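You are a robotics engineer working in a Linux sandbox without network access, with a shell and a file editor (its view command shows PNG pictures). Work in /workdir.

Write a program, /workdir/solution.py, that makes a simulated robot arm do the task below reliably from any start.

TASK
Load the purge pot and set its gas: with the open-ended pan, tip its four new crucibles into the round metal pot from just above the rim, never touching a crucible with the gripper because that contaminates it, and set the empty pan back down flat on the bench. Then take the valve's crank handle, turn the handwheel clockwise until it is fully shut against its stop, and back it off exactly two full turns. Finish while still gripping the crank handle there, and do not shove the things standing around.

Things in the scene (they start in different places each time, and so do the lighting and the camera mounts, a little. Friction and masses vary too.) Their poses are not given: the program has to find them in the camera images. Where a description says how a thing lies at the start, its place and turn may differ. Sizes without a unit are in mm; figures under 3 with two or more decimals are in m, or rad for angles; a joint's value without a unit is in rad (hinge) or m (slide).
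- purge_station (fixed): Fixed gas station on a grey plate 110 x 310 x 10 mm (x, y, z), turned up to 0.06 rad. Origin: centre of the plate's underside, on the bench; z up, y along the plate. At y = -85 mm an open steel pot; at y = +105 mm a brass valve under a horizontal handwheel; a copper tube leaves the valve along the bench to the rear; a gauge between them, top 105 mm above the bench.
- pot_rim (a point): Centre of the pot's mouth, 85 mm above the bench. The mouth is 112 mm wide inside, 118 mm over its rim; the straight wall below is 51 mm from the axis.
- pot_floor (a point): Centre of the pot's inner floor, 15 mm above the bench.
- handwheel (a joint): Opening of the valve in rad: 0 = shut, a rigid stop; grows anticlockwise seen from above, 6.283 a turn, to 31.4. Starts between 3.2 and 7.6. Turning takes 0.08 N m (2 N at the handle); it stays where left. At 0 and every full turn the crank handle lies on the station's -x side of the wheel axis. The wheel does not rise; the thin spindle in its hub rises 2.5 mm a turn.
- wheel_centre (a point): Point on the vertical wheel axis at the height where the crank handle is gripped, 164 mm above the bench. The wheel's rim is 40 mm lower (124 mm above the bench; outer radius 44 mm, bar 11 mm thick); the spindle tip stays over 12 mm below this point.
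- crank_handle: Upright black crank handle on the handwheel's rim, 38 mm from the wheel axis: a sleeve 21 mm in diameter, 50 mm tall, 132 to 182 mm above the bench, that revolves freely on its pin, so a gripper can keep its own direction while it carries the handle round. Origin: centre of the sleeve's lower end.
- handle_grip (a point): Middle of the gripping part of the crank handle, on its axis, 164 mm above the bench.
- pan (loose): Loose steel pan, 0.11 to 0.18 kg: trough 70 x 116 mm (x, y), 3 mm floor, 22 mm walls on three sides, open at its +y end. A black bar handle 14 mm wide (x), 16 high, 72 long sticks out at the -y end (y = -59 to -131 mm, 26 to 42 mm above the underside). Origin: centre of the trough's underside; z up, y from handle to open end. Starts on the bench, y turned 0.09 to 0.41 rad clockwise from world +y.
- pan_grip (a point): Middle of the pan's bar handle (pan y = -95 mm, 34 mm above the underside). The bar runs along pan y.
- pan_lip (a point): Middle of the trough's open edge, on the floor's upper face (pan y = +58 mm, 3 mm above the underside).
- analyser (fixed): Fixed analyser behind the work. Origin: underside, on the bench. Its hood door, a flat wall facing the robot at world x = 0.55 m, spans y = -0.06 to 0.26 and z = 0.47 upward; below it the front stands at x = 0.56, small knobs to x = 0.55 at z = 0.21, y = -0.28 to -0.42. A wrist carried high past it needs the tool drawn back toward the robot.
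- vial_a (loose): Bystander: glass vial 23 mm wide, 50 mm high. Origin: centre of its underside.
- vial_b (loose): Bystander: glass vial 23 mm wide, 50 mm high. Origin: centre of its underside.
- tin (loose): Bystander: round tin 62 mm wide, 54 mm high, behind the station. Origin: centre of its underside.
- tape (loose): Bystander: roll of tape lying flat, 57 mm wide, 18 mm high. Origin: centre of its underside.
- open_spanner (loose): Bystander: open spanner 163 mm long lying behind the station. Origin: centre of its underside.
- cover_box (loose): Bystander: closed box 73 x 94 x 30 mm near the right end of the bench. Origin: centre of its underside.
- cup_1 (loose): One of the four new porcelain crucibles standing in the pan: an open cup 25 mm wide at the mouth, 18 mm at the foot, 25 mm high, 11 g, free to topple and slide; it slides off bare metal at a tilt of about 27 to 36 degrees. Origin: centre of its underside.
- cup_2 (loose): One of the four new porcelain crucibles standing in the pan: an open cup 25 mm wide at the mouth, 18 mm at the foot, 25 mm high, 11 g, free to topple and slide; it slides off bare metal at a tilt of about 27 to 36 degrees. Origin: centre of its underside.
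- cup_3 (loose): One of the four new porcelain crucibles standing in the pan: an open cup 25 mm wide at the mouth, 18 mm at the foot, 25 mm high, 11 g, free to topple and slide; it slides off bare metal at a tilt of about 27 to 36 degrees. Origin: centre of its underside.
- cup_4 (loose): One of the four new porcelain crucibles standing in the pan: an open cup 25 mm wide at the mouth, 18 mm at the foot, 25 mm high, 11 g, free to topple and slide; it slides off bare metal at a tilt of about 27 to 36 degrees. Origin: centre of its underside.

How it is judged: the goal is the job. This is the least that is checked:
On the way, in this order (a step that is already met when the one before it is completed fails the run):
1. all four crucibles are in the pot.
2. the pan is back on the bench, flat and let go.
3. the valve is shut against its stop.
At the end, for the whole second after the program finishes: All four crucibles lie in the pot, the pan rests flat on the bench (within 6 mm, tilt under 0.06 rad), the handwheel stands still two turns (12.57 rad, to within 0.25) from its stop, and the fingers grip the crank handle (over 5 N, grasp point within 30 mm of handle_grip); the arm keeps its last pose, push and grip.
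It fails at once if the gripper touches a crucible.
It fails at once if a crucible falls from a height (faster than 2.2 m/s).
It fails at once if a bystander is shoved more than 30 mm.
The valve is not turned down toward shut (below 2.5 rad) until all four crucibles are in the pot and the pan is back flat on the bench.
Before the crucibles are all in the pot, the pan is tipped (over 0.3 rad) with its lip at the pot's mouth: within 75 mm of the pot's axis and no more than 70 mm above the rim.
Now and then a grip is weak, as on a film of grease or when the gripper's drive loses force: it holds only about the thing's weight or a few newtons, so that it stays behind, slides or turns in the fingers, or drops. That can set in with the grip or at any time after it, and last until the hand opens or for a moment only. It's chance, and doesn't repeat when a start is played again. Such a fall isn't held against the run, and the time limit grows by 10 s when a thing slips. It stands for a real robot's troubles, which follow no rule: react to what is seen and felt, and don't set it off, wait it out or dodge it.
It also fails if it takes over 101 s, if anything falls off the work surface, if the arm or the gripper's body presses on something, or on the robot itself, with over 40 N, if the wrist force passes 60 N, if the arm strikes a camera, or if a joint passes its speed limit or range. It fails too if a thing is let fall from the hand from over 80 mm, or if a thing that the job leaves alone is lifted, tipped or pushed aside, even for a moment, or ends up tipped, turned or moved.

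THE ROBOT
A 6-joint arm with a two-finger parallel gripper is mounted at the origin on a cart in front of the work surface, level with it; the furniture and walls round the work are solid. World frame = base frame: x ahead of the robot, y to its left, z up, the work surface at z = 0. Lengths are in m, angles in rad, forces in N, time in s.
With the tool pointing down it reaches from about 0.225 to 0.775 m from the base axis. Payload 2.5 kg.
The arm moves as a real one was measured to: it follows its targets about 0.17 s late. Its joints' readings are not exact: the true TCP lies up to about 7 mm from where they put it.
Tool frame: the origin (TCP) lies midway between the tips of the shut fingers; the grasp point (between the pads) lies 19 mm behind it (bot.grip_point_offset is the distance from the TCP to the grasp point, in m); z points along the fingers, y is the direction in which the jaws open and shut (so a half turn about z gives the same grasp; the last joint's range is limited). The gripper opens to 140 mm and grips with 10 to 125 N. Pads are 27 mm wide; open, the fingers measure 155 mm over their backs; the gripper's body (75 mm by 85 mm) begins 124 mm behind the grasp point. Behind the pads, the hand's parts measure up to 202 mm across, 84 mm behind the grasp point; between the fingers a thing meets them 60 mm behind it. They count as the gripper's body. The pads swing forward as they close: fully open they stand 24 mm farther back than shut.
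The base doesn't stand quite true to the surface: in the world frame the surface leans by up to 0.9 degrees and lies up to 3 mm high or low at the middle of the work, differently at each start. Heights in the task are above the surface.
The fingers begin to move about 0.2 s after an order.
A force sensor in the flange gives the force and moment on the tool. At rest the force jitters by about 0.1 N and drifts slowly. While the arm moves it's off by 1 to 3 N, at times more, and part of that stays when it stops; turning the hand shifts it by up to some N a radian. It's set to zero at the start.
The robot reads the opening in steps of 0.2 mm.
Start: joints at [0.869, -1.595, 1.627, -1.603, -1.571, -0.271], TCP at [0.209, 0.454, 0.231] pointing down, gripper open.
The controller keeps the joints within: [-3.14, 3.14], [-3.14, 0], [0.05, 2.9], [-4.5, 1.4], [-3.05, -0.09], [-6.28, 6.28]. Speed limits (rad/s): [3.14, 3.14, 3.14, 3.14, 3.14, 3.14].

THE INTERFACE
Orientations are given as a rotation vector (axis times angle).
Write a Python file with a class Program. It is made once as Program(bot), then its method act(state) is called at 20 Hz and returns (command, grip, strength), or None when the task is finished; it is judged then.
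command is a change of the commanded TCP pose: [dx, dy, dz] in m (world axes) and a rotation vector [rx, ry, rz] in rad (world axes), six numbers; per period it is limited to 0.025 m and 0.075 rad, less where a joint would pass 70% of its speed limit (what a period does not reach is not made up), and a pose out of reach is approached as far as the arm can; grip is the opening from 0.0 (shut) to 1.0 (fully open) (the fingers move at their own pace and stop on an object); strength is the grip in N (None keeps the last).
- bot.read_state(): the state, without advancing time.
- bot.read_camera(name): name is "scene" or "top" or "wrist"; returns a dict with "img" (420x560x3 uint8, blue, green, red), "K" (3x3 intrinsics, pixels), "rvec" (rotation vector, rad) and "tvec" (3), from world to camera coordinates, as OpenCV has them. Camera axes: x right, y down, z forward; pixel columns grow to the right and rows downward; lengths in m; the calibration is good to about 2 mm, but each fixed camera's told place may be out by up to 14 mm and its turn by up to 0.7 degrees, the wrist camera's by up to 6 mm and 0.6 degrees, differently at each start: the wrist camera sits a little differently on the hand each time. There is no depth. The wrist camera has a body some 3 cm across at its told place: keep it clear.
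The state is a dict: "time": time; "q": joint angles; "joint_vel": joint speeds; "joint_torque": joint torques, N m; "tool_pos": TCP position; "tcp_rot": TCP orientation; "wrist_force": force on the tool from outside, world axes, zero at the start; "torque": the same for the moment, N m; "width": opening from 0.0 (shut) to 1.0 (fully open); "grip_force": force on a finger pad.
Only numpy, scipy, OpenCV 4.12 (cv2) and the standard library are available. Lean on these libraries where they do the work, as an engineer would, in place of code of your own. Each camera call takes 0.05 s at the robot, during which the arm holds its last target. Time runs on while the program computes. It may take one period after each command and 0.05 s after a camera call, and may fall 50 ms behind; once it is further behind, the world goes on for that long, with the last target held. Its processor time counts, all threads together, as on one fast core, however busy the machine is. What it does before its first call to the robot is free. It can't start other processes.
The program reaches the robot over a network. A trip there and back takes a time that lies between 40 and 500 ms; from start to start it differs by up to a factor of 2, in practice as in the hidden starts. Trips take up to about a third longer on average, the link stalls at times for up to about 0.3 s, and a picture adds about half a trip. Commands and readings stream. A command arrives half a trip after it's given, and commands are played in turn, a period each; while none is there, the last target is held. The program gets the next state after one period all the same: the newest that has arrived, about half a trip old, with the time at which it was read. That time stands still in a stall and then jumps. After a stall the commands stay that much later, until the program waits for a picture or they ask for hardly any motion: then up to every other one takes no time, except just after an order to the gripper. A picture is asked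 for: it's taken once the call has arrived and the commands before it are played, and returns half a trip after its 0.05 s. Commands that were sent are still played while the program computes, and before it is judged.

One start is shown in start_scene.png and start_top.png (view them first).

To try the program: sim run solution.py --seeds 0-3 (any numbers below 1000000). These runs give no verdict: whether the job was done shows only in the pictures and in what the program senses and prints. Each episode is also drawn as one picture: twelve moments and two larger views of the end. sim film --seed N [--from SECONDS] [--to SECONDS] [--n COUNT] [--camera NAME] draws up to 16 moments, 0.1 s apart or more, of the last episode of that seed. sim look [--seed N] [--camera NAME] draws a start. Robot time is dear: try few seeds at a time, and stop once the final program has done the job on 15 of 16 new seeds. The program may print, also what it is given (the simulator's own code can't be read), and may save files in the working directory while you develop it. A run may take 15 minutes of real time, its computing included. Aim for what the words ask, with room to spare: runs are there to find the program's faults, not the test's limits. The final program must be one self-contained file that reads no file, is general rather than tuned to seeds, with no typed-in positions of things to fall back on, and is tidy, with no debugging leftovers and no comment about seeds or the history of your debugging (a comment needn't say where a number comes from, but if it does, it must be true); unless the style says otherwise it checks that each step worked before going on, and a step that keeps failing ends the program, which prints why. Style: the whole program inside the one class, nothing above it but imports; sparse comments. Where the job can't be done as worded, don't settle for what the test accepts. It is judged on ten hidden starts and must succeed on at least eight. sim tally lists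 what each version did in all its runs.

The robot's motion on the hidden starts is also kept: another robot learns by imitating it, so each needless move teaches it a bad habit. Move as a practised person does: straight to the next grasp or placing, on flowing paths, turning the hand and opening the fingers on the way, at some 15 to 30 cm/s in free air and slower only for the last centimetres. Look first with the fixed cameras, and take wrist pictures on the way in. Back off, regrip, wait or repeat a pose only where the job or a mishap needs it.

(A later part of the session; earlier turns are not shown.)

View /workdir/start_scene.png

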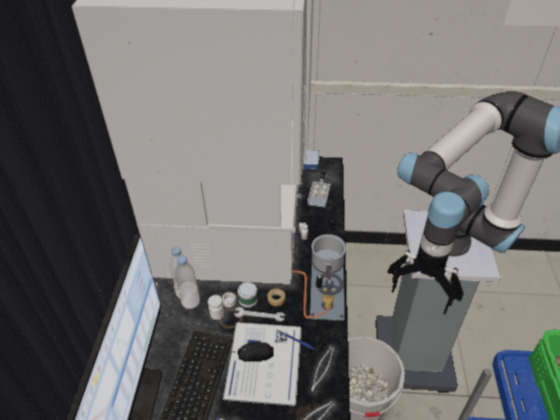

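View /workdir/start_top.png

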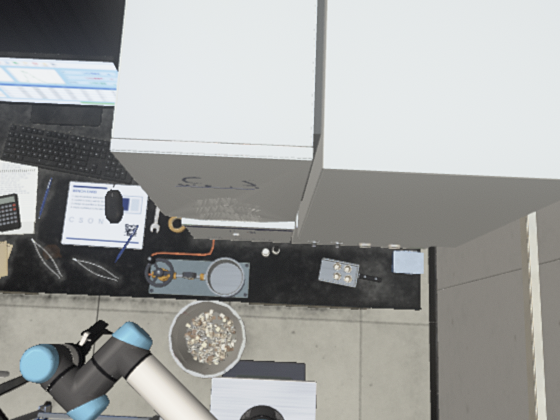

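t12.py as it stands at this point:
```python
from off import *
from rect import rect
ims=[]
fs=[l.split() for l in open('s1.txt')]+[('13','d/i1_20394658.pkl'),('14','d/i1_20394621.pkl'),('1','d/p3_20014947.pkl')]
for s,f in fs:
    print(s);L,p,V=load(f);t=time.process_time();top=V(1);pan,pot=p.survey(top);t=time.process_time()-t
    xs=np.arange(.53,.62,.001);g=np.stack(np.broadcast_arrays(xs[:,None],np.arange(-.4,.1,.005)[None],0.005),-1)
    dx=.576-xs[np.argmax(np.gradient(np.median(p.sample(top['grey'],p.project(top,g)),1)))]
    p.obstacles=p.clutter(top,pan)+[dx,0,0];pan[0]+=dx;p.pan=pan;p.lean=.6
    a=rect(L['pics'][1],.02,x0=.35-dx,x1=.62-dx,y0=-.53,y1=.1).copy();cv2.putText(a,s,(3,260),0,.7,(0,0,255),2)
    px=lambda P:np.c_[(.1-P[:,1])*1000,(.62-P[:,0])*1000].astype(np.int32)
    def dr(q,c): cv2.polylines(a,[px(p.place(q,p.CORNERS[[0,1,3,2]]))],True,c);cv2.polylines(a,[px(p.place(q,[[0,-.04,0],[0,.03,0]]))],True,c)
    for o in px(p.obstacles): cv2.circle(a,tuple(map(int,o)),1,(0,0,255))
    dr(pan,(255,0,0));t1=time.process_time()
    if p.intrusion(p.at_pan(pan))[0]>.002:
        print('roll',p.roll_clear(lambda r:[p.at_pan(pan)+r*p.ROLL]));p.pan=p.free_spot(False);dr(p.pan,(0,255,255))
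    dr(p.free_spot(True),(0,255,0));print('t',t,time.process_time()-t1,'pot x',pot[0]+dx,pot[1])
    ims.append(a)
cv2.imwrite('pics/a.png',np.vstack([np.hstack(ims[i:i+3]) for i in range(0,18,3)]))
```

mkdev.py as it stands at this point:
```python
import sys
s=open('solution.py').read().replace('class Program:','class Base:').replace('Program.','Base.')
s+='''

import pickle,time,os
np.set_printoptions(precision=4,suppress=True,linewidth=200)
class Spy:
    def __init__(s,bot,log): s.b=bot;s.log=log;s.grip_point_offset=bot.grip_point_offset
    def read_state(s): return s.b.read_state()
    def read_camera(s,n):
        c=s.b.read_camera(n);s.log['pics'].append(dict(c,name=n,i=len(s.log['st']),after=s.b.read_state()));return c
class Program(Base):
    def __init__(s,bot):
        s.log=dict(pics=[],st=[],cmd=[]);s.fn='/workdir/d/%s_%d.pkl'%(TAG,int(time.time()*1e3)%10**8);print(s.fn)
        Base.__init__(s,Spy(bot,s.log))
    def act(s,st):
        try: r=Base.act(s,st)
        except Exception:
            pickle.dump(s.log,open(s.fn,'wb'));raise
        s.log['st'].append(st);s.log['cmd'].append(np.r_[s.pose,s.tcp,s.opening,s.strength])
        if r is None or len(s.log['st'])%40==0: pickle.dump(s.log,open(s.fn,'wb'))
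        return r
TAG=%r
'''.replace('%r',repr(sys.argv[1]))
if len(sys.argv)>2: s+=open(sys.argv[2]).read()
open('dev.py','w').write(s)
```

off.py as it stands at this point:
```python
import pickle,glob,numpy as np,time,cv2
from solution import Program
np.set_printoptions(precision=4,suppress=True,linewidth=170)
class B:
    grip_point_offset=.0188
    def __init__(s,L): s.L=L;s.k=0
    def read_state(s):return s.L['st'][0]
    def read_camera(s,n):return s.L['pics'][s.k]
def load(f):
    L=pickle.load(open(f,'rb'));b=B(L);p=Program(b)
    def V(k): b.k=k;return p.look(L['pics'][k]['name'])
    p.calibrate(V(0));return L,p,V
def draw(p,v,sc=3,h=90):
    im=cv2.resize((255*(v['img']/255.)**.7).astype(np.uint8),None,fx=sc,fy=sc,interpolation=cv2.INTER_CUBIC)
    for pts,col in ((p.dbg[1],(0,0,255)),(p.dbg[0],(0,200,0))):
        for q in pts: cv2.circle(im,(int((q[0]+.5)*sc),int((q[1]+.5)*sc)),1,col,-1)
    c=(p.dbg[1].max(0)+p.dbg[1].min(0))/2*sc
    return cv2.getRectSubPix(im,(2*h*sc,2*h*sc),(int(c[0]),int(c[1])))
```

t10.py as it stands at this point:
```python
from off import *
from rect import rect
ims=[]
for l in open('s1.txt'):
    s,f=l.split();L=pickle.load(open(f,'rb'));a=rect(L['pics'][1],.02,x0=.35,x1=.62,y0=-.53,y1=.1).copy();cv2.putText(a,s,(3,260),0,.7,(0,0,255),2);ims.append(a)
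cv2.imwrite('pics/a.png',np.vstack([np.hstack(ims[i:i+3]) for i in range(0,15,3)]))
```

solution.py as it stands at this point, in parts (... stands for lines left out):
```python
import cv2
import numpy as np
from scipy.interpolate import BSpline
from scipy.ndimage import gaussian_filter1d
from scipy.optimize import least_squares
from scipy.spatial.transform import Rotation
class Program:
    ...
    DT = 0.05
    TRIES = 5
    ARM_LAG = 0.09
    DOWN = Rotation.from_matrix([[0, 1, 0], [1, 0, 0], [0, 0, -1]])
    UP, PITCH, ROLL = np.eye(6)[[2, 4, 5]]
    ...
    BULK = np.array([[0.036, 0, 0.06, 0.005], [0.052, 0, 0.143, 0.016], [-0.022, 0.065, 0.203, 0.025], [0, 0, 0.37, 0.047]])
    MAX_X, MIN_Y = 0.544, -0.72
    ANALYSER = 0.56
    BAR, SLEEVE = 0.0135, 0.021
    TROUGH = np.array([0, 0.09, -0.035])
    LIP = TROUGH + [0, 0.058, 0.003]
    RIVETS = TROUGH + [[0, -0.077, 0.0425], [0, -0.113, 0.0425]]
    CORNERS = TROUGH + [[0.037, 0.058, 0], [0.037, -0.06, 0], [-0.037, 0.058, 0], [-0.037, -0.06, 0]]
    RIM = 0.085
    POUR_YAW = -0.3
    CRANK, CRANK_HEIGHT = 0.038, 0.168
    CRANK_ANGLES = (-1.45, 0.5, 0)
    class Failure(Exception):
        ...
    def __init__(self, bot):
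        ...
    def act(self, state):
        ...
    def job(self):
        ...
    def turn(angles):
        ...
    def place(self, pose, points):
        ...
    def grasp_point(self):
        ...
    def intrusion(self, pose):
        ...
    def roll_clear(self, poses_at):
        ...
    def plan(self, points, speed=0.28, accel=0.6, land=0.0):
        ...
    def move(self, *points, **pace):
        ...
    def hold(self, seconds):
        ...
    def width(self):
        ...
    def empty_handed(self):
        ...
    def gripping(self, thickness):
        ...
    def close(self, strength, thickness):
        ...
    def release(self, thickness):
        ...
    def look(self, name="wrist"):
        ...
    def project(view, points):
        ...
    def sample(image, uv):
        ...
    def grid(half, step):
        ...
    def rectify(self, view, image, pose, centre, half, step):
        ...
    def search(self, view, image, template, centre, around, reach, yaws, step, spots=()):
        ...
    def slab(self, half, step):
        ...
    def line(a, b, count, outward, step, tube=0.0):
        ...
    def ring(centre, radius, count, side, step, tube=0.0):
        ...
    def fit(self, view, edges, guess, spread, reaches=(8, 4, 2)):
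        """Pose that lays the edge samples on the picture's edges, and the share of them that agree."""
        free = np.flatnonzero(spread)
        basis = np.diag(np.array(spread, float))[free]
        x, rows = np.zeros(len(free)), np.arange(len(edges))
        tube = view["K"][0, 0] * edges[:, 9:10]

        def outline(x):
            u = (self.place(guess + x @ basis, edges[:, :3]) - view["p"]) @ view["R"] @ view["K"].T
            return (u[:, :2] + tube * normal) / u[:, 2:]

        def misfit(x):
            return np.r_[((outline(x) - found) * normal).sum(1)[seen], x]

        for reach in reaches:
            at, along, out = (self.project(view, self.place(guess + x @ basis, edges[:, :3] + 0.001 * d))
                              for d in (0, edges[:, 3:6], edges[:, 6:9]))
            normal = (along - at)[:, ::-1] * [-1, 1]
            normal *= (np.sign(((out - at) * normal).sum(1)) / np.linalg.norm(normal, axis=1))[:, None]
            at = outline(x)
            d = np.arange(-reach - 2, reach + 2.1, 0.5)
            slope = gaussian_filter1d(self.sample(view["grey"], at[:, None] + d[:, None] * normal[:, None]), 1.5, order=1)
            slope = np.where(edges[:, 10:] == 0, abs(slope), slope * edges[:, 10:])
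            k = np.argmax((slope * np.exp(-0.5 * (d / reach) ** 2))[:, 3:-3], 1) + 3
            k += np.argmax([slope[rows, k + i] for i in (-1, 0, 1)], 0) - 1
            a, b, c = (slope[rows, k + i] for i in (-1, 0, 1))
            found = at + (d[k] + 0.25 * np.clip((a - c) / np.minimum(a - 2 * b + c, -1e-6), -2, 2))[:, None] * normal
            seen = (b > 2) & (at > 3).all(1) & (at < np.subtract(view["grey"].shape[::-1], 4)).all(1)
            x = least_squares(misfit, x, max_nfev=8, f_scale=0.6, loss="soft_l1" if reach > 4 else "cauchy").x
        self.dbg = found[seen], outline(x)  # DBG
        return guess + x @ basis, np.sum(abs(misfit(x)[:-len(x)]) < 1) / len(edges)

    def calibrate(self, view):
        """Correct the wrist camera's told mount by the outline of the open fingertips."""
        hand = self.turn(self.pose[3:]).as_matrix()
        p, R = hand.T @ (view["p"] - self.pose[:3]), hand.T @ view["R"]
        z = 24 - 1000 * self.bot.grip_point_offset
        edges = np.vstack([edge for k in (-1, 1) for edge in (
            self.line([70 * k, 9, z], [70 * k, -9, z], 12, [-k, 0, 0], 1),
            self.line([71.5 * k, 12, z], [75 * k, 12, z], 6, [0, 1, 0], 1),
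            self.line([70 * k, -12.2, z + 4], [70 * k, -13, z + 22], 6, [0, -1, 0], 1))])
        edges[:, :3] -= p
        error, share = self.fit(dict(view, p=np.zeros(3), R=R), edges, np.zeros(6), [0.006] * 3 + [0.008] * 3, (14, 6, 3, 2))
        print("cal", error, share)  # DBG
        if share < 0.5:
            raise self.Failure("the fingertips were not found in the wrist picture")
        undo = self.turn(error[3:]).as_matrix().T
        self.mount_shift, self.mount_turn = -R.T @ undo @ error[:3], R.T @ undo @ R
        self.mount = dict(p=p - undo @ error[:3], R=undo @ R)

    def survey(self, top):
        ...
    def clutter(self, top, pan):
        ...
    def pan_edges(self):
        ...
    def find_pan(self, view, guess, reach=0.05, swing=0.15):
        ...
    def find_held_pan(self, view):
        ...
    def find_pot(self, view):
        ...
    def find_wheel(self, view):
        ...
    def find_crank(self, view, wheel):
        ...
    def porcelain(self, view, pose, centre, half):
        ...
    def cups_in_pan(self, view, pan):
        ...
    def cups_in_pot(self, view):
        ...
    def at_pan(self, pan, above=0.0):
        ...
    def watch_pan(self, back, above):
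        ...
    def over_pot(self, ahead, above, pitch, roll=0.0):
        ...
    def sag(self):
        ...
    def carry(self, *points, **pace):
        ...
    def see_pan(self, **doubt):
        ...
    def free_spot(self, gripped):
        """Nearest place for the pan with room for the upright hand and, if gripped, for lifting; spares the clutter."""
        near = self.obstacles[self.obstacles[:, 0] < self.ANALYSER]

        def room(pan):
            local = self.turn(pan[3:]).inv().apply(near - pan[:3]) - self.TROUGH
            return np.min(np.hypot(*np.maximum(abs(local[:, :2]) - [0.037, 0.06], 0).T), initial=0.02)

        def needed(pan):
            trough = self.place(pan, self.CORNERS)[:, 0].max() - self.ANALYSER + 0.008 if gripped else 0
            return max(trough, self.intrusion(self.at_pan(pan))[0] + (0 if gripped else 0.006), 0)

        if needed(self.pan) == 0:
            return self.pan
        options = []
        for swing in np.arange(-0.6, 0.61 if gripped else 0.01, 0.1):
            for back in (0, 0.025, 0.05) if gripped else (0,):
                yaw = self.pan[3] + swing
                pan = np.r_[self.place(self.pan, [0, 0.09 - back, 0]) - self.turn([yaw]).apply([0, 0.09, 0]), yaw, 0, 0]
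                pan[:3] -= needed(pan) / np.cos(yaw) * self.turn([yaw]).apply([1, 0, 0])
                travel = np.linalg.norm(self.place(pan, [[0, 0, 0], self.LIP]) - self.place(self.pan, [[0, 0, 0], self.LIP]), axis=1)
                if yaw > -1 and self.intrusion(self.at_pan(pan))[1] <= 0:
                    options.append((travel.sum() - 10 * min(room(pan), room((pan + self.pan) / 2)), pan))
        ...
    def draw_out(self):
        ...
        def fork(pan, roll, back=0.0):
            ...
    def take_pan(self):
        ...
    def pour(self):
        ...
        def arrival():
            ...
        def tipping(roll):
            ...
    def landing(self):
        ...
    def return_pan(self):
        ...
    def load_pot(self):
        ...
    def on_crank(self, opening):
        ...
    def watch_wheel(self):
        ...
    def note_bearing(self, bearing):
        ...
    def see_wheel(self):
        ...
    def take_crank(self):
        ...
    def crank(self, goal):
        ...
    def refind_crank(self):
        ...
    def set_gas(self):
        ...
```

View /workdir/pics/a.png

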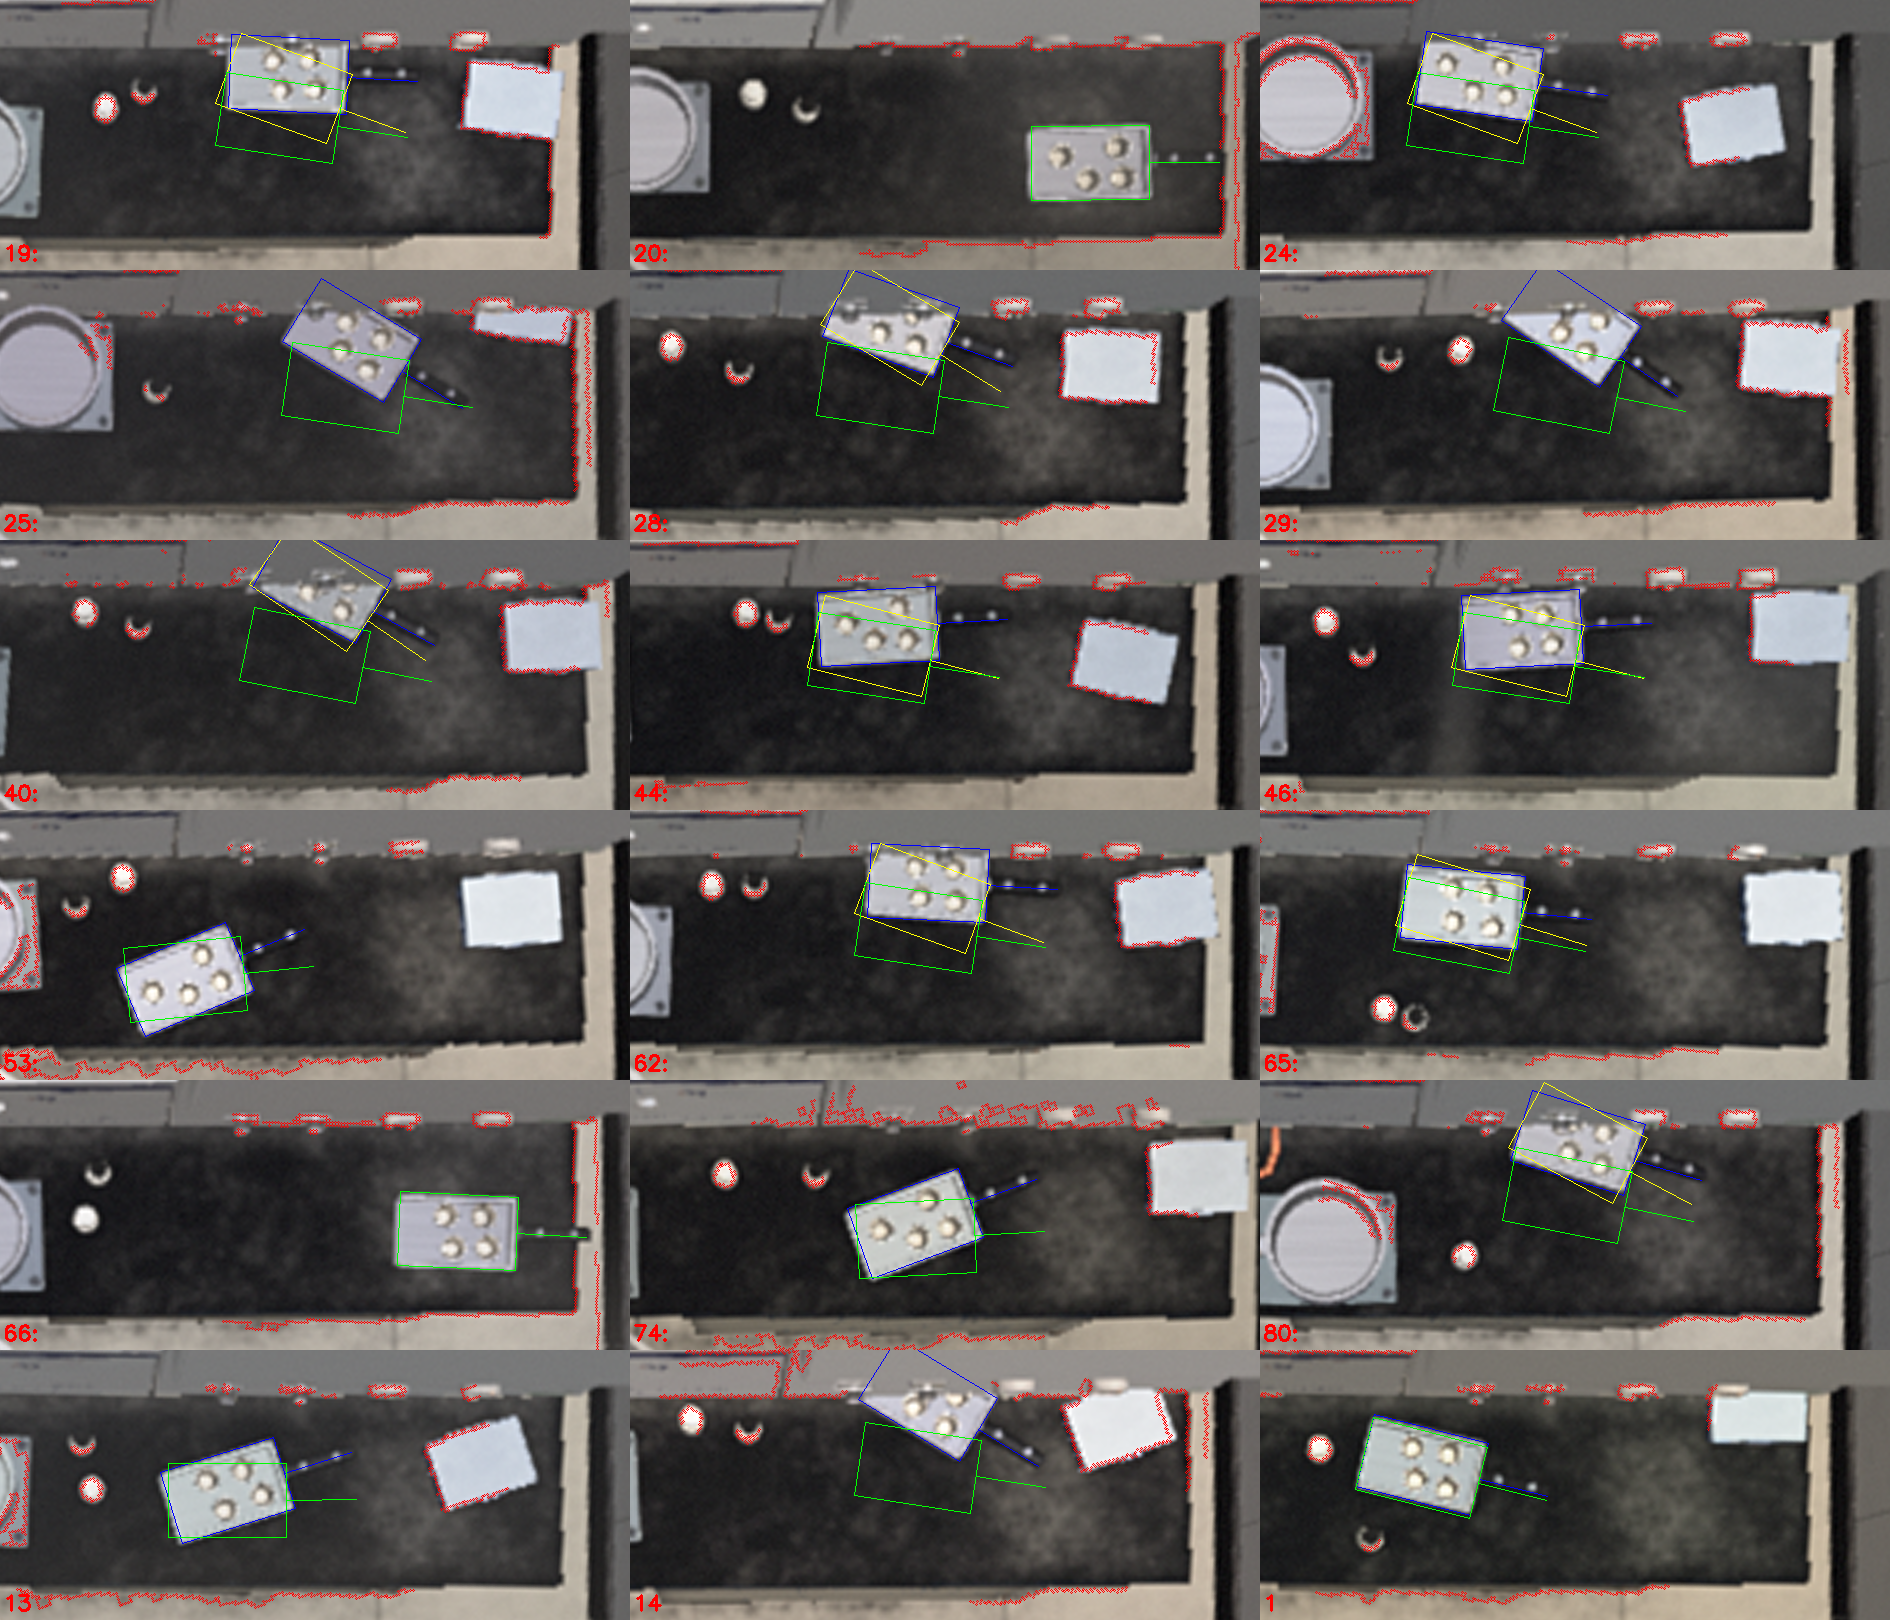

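```bash
cd /workdir; python3 - <<'E'
s=open('solution.py').read()
s=s.replace('''        def needed(pan):
            trough = self.place(pan, self.CORNERS)[:, 0].max() - self.ANALYSER + 0.008 if gripped else 0
            return max(trough, self.intrusion(self.at_pan(pan))[0] + (0 if gripped else 0.006), 0)
''','''        def overhung(pan):
            return max(self.place(pan, self.CORNERS)[:, 0].max() - self.ANALYSER + 0.006, 0)

        def needed(pan):
            hand = self.intrusion(self.at_pan(pan))[0]
            return max(hand, overhung(pan)) if gripped else max(hand + 0.004, 0)
''')
s=s.replace("travel.sum() - 10 *","travel.sum() + 3 * overhung(pan) - 10 *")
open('solution.py','w').write(s)
E
python3 t12.py | grep -E "spot|:$"|cut -c1-130; python3 mkdev.py p5; sim run dev.py --seeds 19,40,13,24
```

```text
19:
spot False [ 0.4847 -0.2698  0.035  -0.15    0.      0.    ] [-0.0563  0.0081  0.     -0.1     0.      0.    ] 0.02 0.02
20:
24:
spot False [ 0.4847 -0.2007  0.035  -0.15    0.      0.    ] [-0.0456  0.0069  0.     -0.      0.      0.    ] 0.02 0.02
25:
spot True [ 0.4815 -0.3269  0.035  -0.25    0.      0.    ] [-0.0213  0.0013  0.      0.3     0.      0.    ] 0.02 0.02
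28:
spot False [ 0.5028 -0.2322  0.035  -0.35    0.      0.    ] [-0.0343  0.0125  0.     -0.      0.      0.    ] 0.02 0.02
spot True [ 0.4887 -0.2318  0.035  -0.15    0.      0.    ] [-0.0142  0.0003  0.      0.2     0.      0.    ] 0.02 0.02
29:
spot True [ 0.4883 -0.2866  0.035  -0.2     0.      0.    ] [-0.0279 -0.0016  0.      0.4     0.      0.    ] 0.02 0.02
40:
spot False [ 0.5171 -0.2903  0.035  -0.5     0.      0.    ] [-0.0171  0.0093  0.     -0.      0.      0.    ] 0.02 0.02
spot True [ 0.4883 -0.2886  0.035  -0.2     0.      0.    ] [-0.0287  0.0017  0.      0.3     0.      0.    ] 0.02 0.02
44:
spot False [ 0.4847 -0.2311  0.035  -0.15    0.      0.    ] [-0.0536  0.0063  0.     -0.2     0.      0.    ] 0.02 0.02
46:
spot False [ 0.4847 -0.2456  0.035  -0.15    0.      0.    ] [-0.0499  0.0057  0.     -0.2     0.      0.    ] 0.02 0.02
53:
spot False [ 0.4594 -0.1741  0.035   0.1     0.      0.    ] [-0.0261 -0.0067  0.     -0.3     0.      0.    ] 0.02 0.02
62:
spot False [ 0.4847 -0.279   0.035  -0.15    0.      0.    ] [-0.0579  0.0083  0.     -0.1     0.      0.    ] 0.02 0.02
65:
spot False [ 0.4891 -0.1869  0.035  -0.2     0.      0.    ] [-0.0251  0.0046  0.     -0.1     0.      0.    ] 0.02 0.02
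spot True [ 0.4883 -0.1867  0.035  -0.2     0.      0.    ] [-0.0007  0.0002  0.     -0.      0.      0.    ] 0.02 0.02
66:
74:
spot False [ 0.468  -0.2749  0.035   0.05    0.      0.    ] [-0.0391 -0.006   0.     -0.3     0.      0.    ] 0.02 0.02
80:
spot False [ 0.4982 -0.2931  0.035  -0.3     0.      0.    ] [-0.0327  0.0101  0.     -0.      0.      0.    ] 0.02 0.02
spot True [ 0.4883 -0.2916  0.035  -0.2     0.      0.    ] [-0.0098  0.0015  0.      0.1     0.      0.    ] 0.02 0.02
spot False [ 0.472 -0.217  0.035  0.     0.     0.   ] [-0.0338 -0.004   0.     -0.3     0.      0.    ] 0.02 0.02
spot True [ 0.4887 -0.2759  0.035  -0.15    0.      0.    ] [-0.0358 -0.0018  0.      0.4     0.      0.    ] 0.02 0.02
spot True [ 0.4815 -0.1484  0.035  -0.25    0.      0.    ] [-0.0015  0.0004  0.     -0.      0.      0.    ] 0.02 0.02
seed 19: stopped at 0.35 s: the program stopped with an error, or used up its computing time (0.35 s)
  peaks (forces smoothed over 0.04 s; joint_speed as a share of its limit): {'wrist_N': 0.02, 'joint_speed': 0.0}
  printed:
    Traceback (most recent call last):
      File "/workdir/dev.py", line 664, in act
        s.log['st'].append(st);s.log['cmd'].append(np.r_[s.pose,s.tcp,s.opening,s.strength])
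                                                                      ^^^^^^^^^
    AttributeError: 'Program' object has no attribute 'opening'
    /workdir/d/p5_21090181.pkl
    cal [-0.0021 -0.002  -0.0001 -0.0046  0.0018  0.0006] 0.875
    survey 1.4122498035430908 0.8185608386993408 [ 0.5479 -0.2779  0.035  -0.05    0.      0.    ] [ 0.4738  0.2156  0.     -0.05    0.      0.    ]
seed 40: stopped at 0.47 s: the program stopped with an error, or used up its computing time (0.47 s)
  peaks (forces smoothed over 0.04 s; joint_speed as a share of its limit): {'wrist_N': 0.01, 'joint_speed': 0.0}
  printed:
    Traceback (most recent call last):
      File "/workdir/dev.py", line 664, in act
        s.log['st'].append(st);s.log['cmd'].append(np.r_[s.pose,s.tcp,s.opening,s.strength])
                                                                      ^^^^^^^^^
    AttributeError: 'Program' object has no attribute 'opening'
    /workdir/d/p5_21090270.pkl
    cal [-0.0042 -0.0019 -0.0043  0.0081  0.0017  0.0007] 0.9375
    survey 1.2461252212524414 0.7801425457000732 [ 0.5061 -0.2997  0.035  -0.5     0.      0.    ] [ 0.4393  0.2473  0.     -0.05    0.      0.    ]
seed 13: stopped at 0.51 s: the program stopped with an error, or used up its computing time (0.51 s)
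  peaks (forces smoothed over 0.04 s; joint_speed as a share of its limit): {'wrist_N': 0.03, 'joint_speed': 0.0}
  printed:
    Traceback (most recent call last):
      File "/workdir/dev.py", line 664, in act
        s.log['st'].append(st);s.log['cmd'].append(np.r_[s.pose,s.tcp,s.opening,s.strength])
                                                                      ^^^^^^^^^
    AttributeError: 'Program' object has no attribute 'opening'
    /workdir/d/p5_21090779.pkl
    cal [ 0.0042 -0.0005  0.0027 -0.0029  0.0015  0.0001] 0.875
    survey 1.5033141374588013 0.8040158748626709 [ 0.5228 -0.213   0.035   0.3     0.      0.    ] [ 0.5017  0.227   0.     -0.025   0.      0.    ]
seed 24: stopped at 0.46 s: the program stopped with an error, or used up its computing time (0.46 s)
  peaks (forces smoothed over 0.04 s; joint_speed as a share of its limit): {'wrist_N': 0.03, 'joint_speed': 0.0}
  printed:
    Traceback (most recent call last):
      File "/workdir/dev.py", line 664, in act
        s.log['st'].append(st);s.log['cmd'].append(np.r_[s.pose,s.tcp,s.opening,s.strength])
                                                                      ^^^^^^^^^
    AttributeError: 'Program' object has no attribute 'opening'
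    /workdir/d/p5_21090157.pkl
    cal [-0.0042 -0.0011  0.0001  0.0049  0.0286  0.0017] 0.8958333333333334
    survey 1.4544098377227783 0.7251351475715637 [ 0.5113 -0.2076  0.035  -0.15    0.      0.    ] [0.496 0.144 0.    0.    0.    0.   ]
4 run
```

```bash
cd /workdir; sed -i 's/s.opening,s.strength/s.gap,s.strength/' mkdev.py; cat > t13.py <<'E'
from off import *
ims=[]
for l in open('s1.txt'):
    s,f=l.split();print(s,end=' ');L,p,V=load(f)
    if s in('24:','25:','80:','53:'):
        a=draw(p,dict(img=L['pics'][0]['img']),sc=4,h=170);ims.append(a[520:900])
cv2.imwrite('pics/a.png',np.vstack(ims))
E
python3 t13.py >/tmp/a; sed -i 's/\[0.006\] \* 3 + \[0.008\] \* 3/[0.006, 0.006, 0.006, 0.008, 0, 0]/' solution.py; cp pics/a.png pics/b.png; python3 t13.py | paste /tmp/a -
```

View /workdir/pics/a.png

```text
19: cal [-0.0021 -0.002  -0.0001 -0.0046  0.0018  0.0006] 0.875	19: cal [-0.0022 -0.0017 -0.0003 -0.0044  0.      0.    ] 0.875
20: cal [ 0.0009 -0.0009  0.0022  0.0011  0.0012  0.0013] 0.8333333333333334	20: cal [ 0.0006 -0.0007  0.002   0.0014  0.      0.    ] 0.8333333333333334
24: cal [-0.0042 -0.0011  0.0001  0.0049  0.0286  0.0017] 0.8958333333333334	24: cal [-0.0047  0.0045 -0.0018  0.0055  0.      0.    ] 0.8958333333333334
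25: cal [-0.0032 -0.0032  0.0004  0.005   0.0018  0.0033] 0.8958333333333334	25: cal [-0.004  -0.0029  0.0001  0.0059  0.      0.    ] 0.8958333333333334
28: cal [-0.0019 -0.0021 -0.0003 -0.0008  0.0251 -0.0004] 0.9583333333333334	28: cal [-0.0018  0.0028 -0.0019 -0.0002  0.      0.    ] 0.8958333333333334
29: cal [ 0.0004 -0.004   0.0026  0.0105  0.0009  0.0008] 0.875	29: cal [ 0.0002 -0.0038  0.0025  0.0108  0.      0.    ] 0.875
40: cal [-0.0042 -0.0019 -0.0043  0.0081  0.0017  0.0007] 0.9375	40: cal [-0.0043 -0.0016 -0.0045  0.0083  0.      0.    ] 0.9375
44: cal [-0.0032 -0.0021  0.0042  0.0019  0.0007 -0.0001] 0.9166666666666666	44: cal [-0.0032 -0.0019  0.0042  0.0019  0.      0.    ] 0.9166666666666666
46: cal [ 0.     -0.002   0.002   0.0044  0.0296  0.002 ] 0.8541666666666666	46: cal [-0.0005  0.0038  0.0001  0.005   0.      0.    ] 0.7708333333333334
53: cal [-0.0003  0.0004 -0.0027 -0.0014  0.0051  0.0011] 0.8541666666666666	53: cal [-0.0005  0.0014 -0.0031 -0.001   0.      0.    ] 0.8333333333333334
62: cal [-0.0004 -0.004   0.0015 -0.0053  0.0011 -0.001 ] 0.9166666666666666	62: cal [-0.0001 -0.0038  0.0015 -0.0056  0.      0.    ] 0.8958333333333334
65: cal [-0.0018 -0.0017  0.003  -0.0027  0.0016  0.0003] 0.8541666666666666	65: cal [-0.0018 -0.0014  0.0028 -0.0026  0.      0.    ] 0.8541666666666666
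66: cal [-0.0039 -0.0005 -0.0018  0.0018  0.0029  0.0034] 0.8541666666666666	66: cal [-0.0047  0.0001 -0.0021  0.0027  0.      0.    ] 0.8541666666666666
74: cal [ 0.0011 -0.0011 -0.002  -0.0003  0.0194 -0.0016] 0.9166666666666666	74: cal [ 0.0014  0.0027 -0.0032 -0.0004  0.      0.    ] 0.875
80: cal [-0.0047  0.0004  0.0021  0.0067  0.0016  0.0003] 0.9166666666666666	80: cal [-0.0048  0.0006  0.002   0.0068  0.      0.    ] 0.9166666666666666
```

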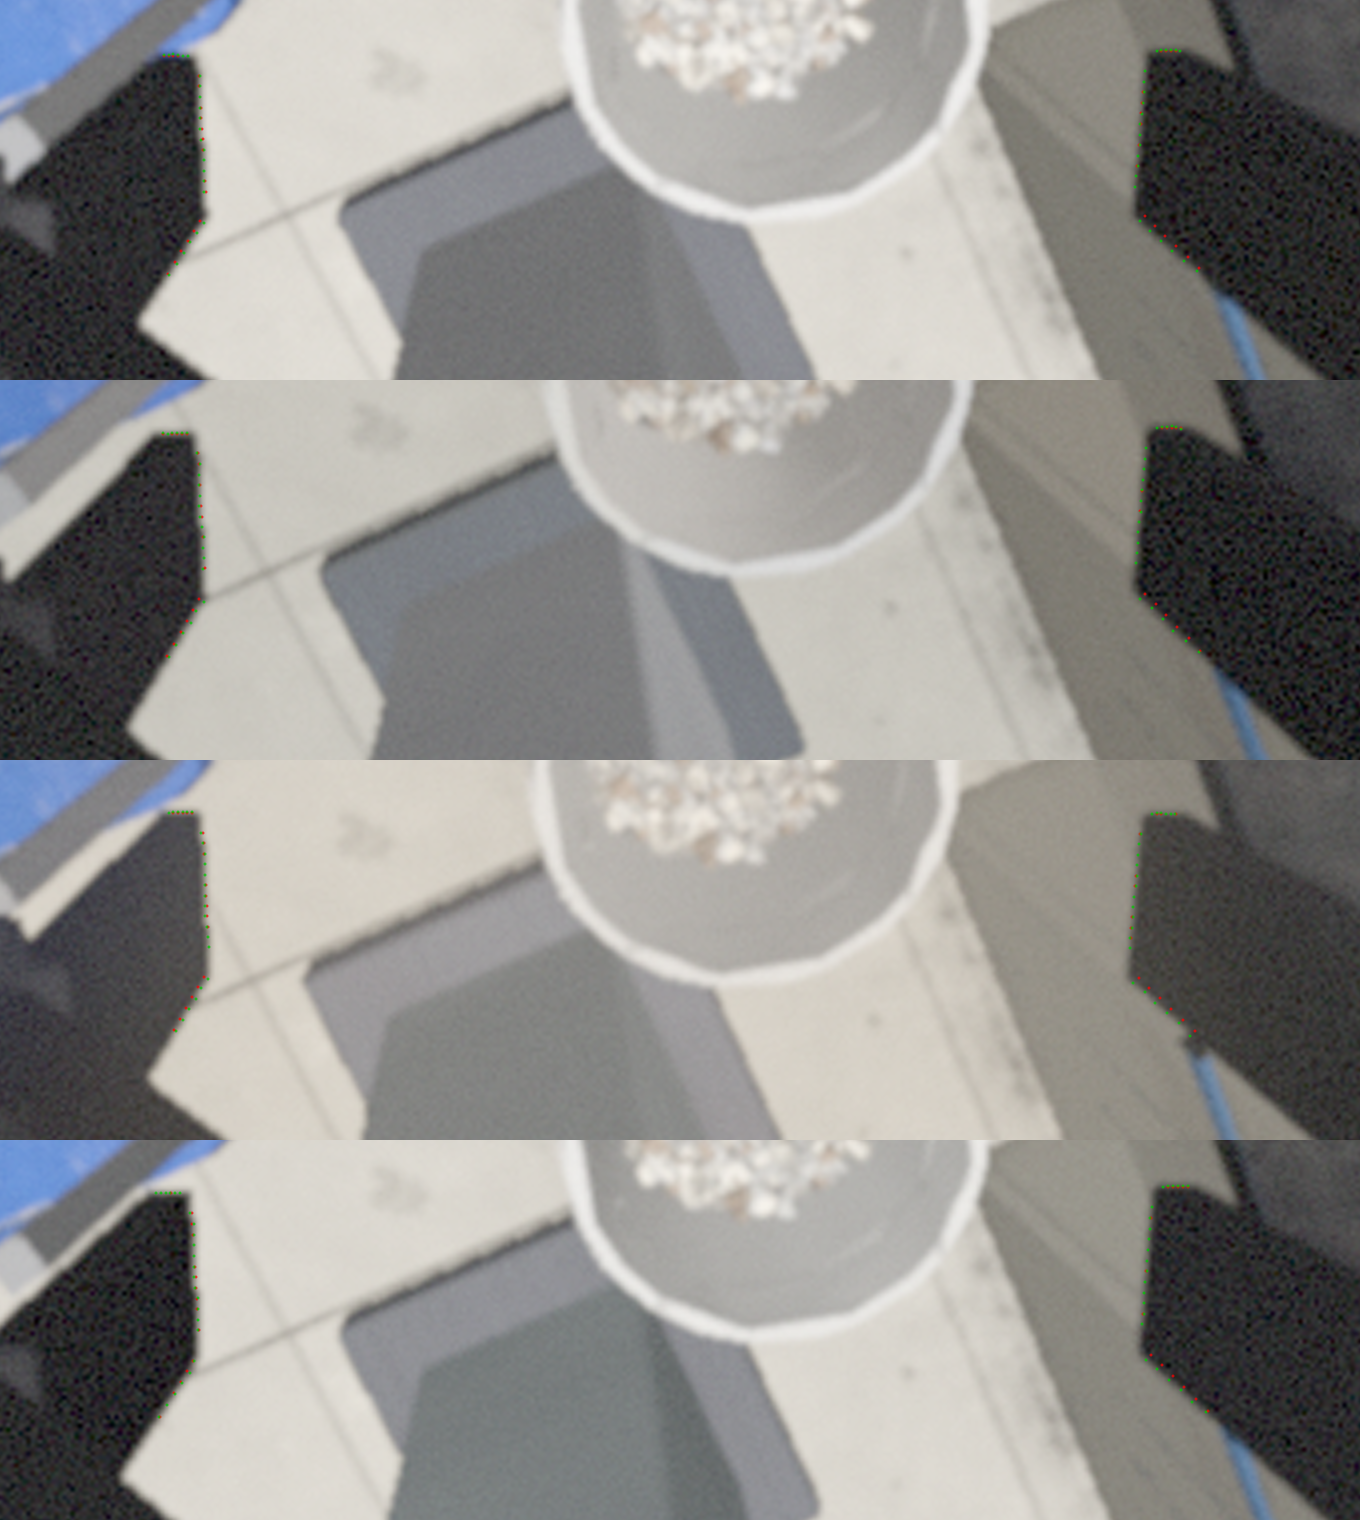

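```bash
cd /workdir; python3 - <<'E'
s=open('solution.py').read()
s=s.replace('''            return np.r_[((outline(x) - found) * normal).sum(1)[seen], x]
''','''            return ((outline(x) - found) * normal).sum(1)[seen]

        def robust(x):
            miss = misfit(x)
            return np.r_[np.sign(miss) * scale * np.sqrt(np.log1p((miss / scale) ** 2)), 0.7 * x]
''')
s=s.replace('''            x = least_squares(misfit, x, max_nfev=8, f_scale=0.6, loss="soft_l1" if reach > 4 else "cauchy").x
''','''            scale = 0.3 * reach
            x = least_squares(robust, x, max_nfev=8).x
''').replace('abs(misfit(x)[:-len(x)]) < 1','abs(misfit(x)) < 1')
open('solution.py','w').write(s)
E
python3 t13.py | head -5; cat > t14.py <<'E'
from off import *
for f in sorted(glob.glob('d/p4*'))[:3]:
    L,p,V=load(f);rough,p.pot=p.survey(V(1));t=time.time();pan,q=p.find_pan(V(2),rough);print(pan,q,time.time()-t);p.lean=.6
    p.pot[:3]+=p.place(pan,p.TROUGH)-p.place(rough,p.TROUGH)
    for k in (3,4,5): p.held=-.6*p.PITCH;p.find_held_pan(V(k))
    a,q=p.find_pot(V(4));print(a,a-p.pot,q);p.pot=a;print(p.cups_in_pot(V(5)));p.wheel=np.r_[p.place(a,[0,.19,0]),0,0,0];w,q=p.find_wheel(V(7));print(w,q,p.find_crank(V(7),w))
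E
python3 t14.py;  python3 mkdev.py p5; sim run dev.py --seeds 19,40,13,24
```

```text
19: cal [-0.0022 -0.0017 -0.0003 -0.0045  0.      0.    ] 0.875
20: cal [ 0.0006 -0.0007  0.0021  0.0014  0.      0.    ] 0.8333333333333334
24: cal [-0.0047  0.0045 -0.0018  0.0055  0.      0.    ] 0.8958333333333334
25: cal [-0.004  -0.0029  0.0001  0.0058  0.      0.    ] 0.8958333333333334
28: cal [-0.0018  0.0029 -0.0019 -0.0002  0.      0.    ] 0.8541666666666666
cal [-0.0014 -0.0012  0.0016  0.0069  0.      0.    ] 0.9375
survey 1.5053913593292236 0.8200409412384033 [ 0.4862 -0.2189  0.035  -0.3     0.      0.    ] [0.454 0.258 0.    0.    0.    0.   ]
[ 0.4833 -0.2199  0.0299 -0.3031  0.0112  0.    ] 0.9534883720930233 0.022390127182006836
held [ 0.0007  0.0007 -0.0016  0.003  -0.5823  0.    ] 0.9069767441860465 0.0026332116684169996
held [ 0.0009  0.0008 -0.0019  0.0012 -0.587   0.    ] 0.7558139534883721 0.0023801127616342246
held [ 0.0012  0.0004 -0.0042  0.0009 -0.6126  0.    ] 0.5697674418604651 0.005747896790122241
[0.4493 0.1736 0.0008 0.     0.     0.    ] [-0.0022  0.0013  0.0049  0.      0.      0.    ] 0.7
2.7083333333333335
crank 1.0 0.03809855939711957 3.0023108
[0.4562 0.3659 0.003  0.     0.     0.    ] 0.7833333333333333 1.349336851897256
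cal [ 0.0022  0.0039 -0.0021 -0.0026  0.      0.    ] 0.8958333333333334
survey 1.4830673933029175 0.814370334148407 [ 0.4488 -0.3532  0.035  -0.6     0.      0.    ] [ 0.4547  0.2672  0.     -0.025   0.      0.    ]
[ 0.4546 -0.3558  0.0265 -0.5967  0.014   0.    ] 0.9302325581395349 0.022703170776367188
held [ 0.0008  0.0021 -0.0016  0.0034 -0.5802  0.    ] 0.8255813953488372 0.004291814834211662
held [ 0.0007  0.0019 -0.001   0.0005 -0.5839  0.    ] 0.7209302325581395 0.0038084936161587794
held [ 0.0012  0.0014 -0.0024  0.0035 -0.6048  0.    ] 0.5581395348837209 0.0031142649884114216
[ 0.4541  0.1815  0.0015 -0.025   0.      0.    ] [-0.0042  0.0012  0.0087  0.      0.      0.    ] 0.7
2.2066666666666666
crank 1.0 0.03917401183745503 5.4262104
[0.4607 0.3734 0.0026 0.     0.     0.    ] 0.8 0.24836986633292257
cal [ 0.0018 -0.0012  0.0042  0.0059  0.      0.    ] 0.9166666666666666
survey 1.5032761096954346 0.7876363396644592 [ 0.4717 -0.2375  0.035  -0.05    0.      0.    ] [0.463 0.159 0.    0.    0.    0.   ]
[ 0.4759 -0.2329  0.0351 -0.0201  0.006   0.    ] 0.9418604651162791 0.026920795440673828
held [ 0.0006  0.0005 -0.0012  0.0028 -0.5929  0.    ] 0.9069767441860465 0.001352417343608389
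held [ 0.0005  0.0006 -0.0014 -0.0014 -0.5992  0.    ] 0.7325581395348837 0.0016257569587904946
held [ 0.0009  0.0004 -0.0022  0.0029 -0.6189  0.    ] 0.6627906976744186 0.004558272832271987
[0.4649 0.079  0.003  0.     0.     0.    ] [0.0004 0.0001 0.0024 0.     0.     0.    ] 0.7166666666666667
1.9933333333333334
crank 1.0 0.039338701327851874 6.381462
[0.4708 0.271  0.0016 0.     0.     0.    ] 0.7 -1.8690961107309445
seed 19: ran (29.35 s, 0.08 s of it while the program computed)
  peaks (forces smoothed over 0.04 s; joint_speed as a share of its limit): {'wrist_N': 20.61, 'joint_speed': 0.6}
  printed:
    /workdir/d/p5_21117941.pkl
    cal [-0.0022 -0.0017 -0.0003 -0.0045  0.      0.    ] 0.875
    survey 1.4122498035430908 0.8185608386993408 [ 0.5479 -0.2779  0.035  -0.05    0.      0.    ] [ 0.4738  0.2156  0.     -0.05    0.      0.    ]
    pan [ 0.5419 -0.297   0.0307 -0.0188  0.0142  0.    ] 0.8833333333333333 3.675 3.9417
    spot False [ 0.4908 -0.2875  0.0307 -0.2188  0.      0.    ] [-0.0512  0.0095  0.     -0.2     0.      0.    ] 0.02 0.02
    roll -0.62
    pan [ 0.4937 -0.2821  0.0279 -0.2988  0.0241  0.    ] 0.9418604651162791 4.683333333333334 7.5583
    spot True [ 0.4885 -0.2815  0.0279 -0.1988  0.      0.    ] [-0.0052  0.0006  0.      0.1     0.      0.    ] 0.02 0.02
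    held [ 0.0006 -0.0004 -0.0011  0.0023 -0.5698  0.    ] 0.9302325581395349 0.003567235368323951
    held [ 0.0007 -0.0002 -0.0012 -0.0006 -0.5779  0.    ] 0.7558139534883721 0.002630424705464476
    pot [ 0.4595  0.1113  0.0022 -0.05    0.      0.    ] [-0.0013 -0.0003  0.0065  0.      0.      0.    ] 0.6916666666666667 4.76 10.825
    held [ 0.0009 -0.0002 -0.0022  0.0007 -0.6049  0.    ] 0.5697674418604651 0.0028865480262383236
    left 0.0 1.7266666666666666 [ 0.4287  0.0118  0.2287 -0.3    -0.2     0.    ] 13.1167
    pan [ 0.489  -0.2817  0.0281 -0.1988  0.0247  0.    ] 0.9418604651162791 0.0 15.95
    wheel [0.4726 0.3043 0.002  0.     0.     0.    ] [ 0.0036  0.0033 -0.0002  0.      0.      0.    ] 0.7833333333333333 19.3417
    crank 1.0 0.03803253430860597 5.968297
    valve 4.595717027125416 3.073858923057478
    stop -0.0009025867710881208 23.375
    end -0.019033398040866345 [0.4725 0.3033 0.002  0.     0.     0.    ] 27.925
seed 40: ran (29.77 s, 0.08 s of it while the program computed)
  peaks (forces smoothed over 0.04 s; joint_speed as a share of its limit): {'wrist_N': 19.7, 'joint_speed': 0.57}
  printed:
    /workdir/d/p5_21118032.pkl
    cal [-0.0043 -0.0016 -0.0045  0.0081  0.      0.    ] 0.9375
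    survey 1.2461252212524414 0.7801425457000732 [ 0.5061 -0.2997  0.035  -0.5     0.      0.    ] [ 0.4393  0.2473  0.     -0.05    0.      0.    ]
    pan [ 0.5335 -0.2846  0.035  -0.4946 -0.0102  0.    ] 0.8666666666666667 2.3466666666666667 4.0917
    spot False [ 0.5166 -0.2754  0.035  -0.4946  0.      0.    ] [-0.017   0.0091  0.     -0.      0.      0.    ] 0.02 0.02
    roll -0.2
    pan [ 0.5195 -0.2735  0.0349 -0.5739 -0.0066  0.    ] 0.9183673469387755 3.4383333333333335 6.3833
    spot True [ 0.4908 -0.2756  0.0349 -0.1739  0.      0.    ] [-0.0287 -0.0022  0.      0.4     0.      0.    ] 0.02 0.02
    held [ 0.0005  0.      0.0005  0.0031 -0.6035  0.    ] 0.9069767441860465 0.00041747919475090166
    held [ 0.0009 -0.0001 -0.0002  0.0041 -0.6037  0.    ] 0.7441860465116279 0.0009457788235448422
    pot [ 0.4578  0.1819 -0.     -0.05    0.      0.    ] [-0.0042  0.0041 -0.      0.      0.      0.    ] 0.6666666666666666 4.7316666666666665 10.3667
    held [ 0.0011 -0.0004 -0.0015  0.0035 -0.618   0.    ] 0.5697674418604651 0.004149287819780498
    left 0.0 2.578333333333333 [ 0.427   0.0824  0.2264 -0.3    -0.2     0.    ] 12.7167
    pan [ 0.4913 -0.2763  0.0356 -0.1717  0.      0.    ] 0.9069767441860465 0.0 15.8
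    wheel [ 0.4709  0.3741 -0.0014  0.      0.      0.    ] [ 0.0036  0.0024 -0.0014  0.      0.      0.    ] 0.7666666666666667 19.45
    crank 1.0 0.03770740089597931 5.492579
    valve 6.246329410841532 3.073592760374248
    stop -0.0022355826447966187 23.7917
    end -0.010723943490042132 [ 0.471   0.3735 -0.0014  0.      0.      0.    ] 28.3333
seed 13: ran (29.08 s, 0.08 s of it while the program computed)
  peaks (forces smoothed over 0.04 s; joint_speed as a share of its limit): {'wrist_N': 22.47, 'joint_speed': 0.62}
  printed:
    /workdir/d/p5_21118190.pkl
    cal [ 0.0042 -0.0002  0.0026 -0.0028  0.      0.    ] 0.875
    survey 1.5033141374588013 0.8040158748626709 [ 0.5228 -0.213   0.035   0.3     0.      0.    ] [ 0.5017  0.227   0.     -0.025   0.      0.    ]
    pan [ 0.5039 -0.2233  0.0317  0.3174  0.019   0.    ] 0.872093023255814 3.513333333333333 3.8167
    spot False [ 0.4706 -0.2279  0.0317  0.0174  0.      0.    ] [-0.0333 -0.0046  0.     -0.3     0.      0.    ] 0.02 0.02
    roll -0.42
    pan [ 0.4718 -0.2256  0.0317 -0.0527  0.0173  0.    ] 0.9186046511627907 4.375 6.9333
    held [ 0.0006 -0.0004 -0.0007  0.002  -0.5808  0.    ] 0.9069767441860465 0.0021784063192369077
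    held [ 0.0006 -0.0005 -0.0014 -0.0011 -0.5848  0.    ] 0.6976744186046512 0.001399736635682589
    pot [ 0.4788  0.1291  0.0029 -0.025   0.      0.    ] [-0.0003 -0.0021  0.0062  0.      0.      0.    ] 0.7083333333333334 4.418333333333333 10.1833
    held [ 0.0007 -0.0005 -0.0015  0.001  -0.6024  0.    ] 0.6511627906976745 0.0020440062811841664
    left 0.0 1.745 [ 0.4481  0.0296  0.2294 -0.3    -0.2     0.    ] 12.5333
    pan [ 0.4724 -0.2255  0.0315 -0.0518  0.0175  0.    ] 0.9418604651162791 0.0 15.4083
    wheel [0.4869 0.3203 0.003  0.     0.     0.    ] [0.0033 0.0012 0.0001 0.     0.     0.    ] 0.7416666666666667 18.7667
    crank 1.0 0.039127030402475955 5.899336
    valve 3.5513867492517477 3.0992650449789636
    stop 0.0014779728830247585 22.9333
    end -0.006715790607152883 [0.4866 0.3209 0.003  0.     0.     0.    ] 27.6417
seed 24: stopped at 5.28 s: the force at the wrist passed 60 N (5.28 s, 0.08 s of it while the program computed)
  peaks (forces smoothed over 0.04 s; joint_speed as a share of its limit): {'wrist_N': 68.4, 'joint_speed': 0.39}
  printed:
    /workdir/d/p5_21118005.pkl
    cal [-0.0047  0.0045 -0.0018  0.0055  0.      0.    ] 0.8958333333333334
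    survey 1.4544098377227783 0.7251351475715637 [ 0.5113 -0.2076  0.035  -0.15    0.      0.    ] [0.496 0.144 0.    0.    0.    0.   ]
    pan [ 0.5287 -0.2118  0.0142 -0.1555 -0.001   0.    ] 0.6557377049180327 3.611666666666667 3.7833
    spot False [ 0.4851 -0.205   0.0142 -0.1555  0.      0.    ] [-0.0436  0.0068  0.     -0.      0.      0.    ] 0.02 0.02
    roll -0.36
seed 13 drawn, picture: /workdir/pics/film_50_13.png
seed 19 drawn, picture: /workdir/pics/film_50_19.png
seed 24 drawn, picture: /workdir/pics/film_50_24.png
seed 40 drawn, picture: /workdir/pics/film_50_40.png
4 run
```

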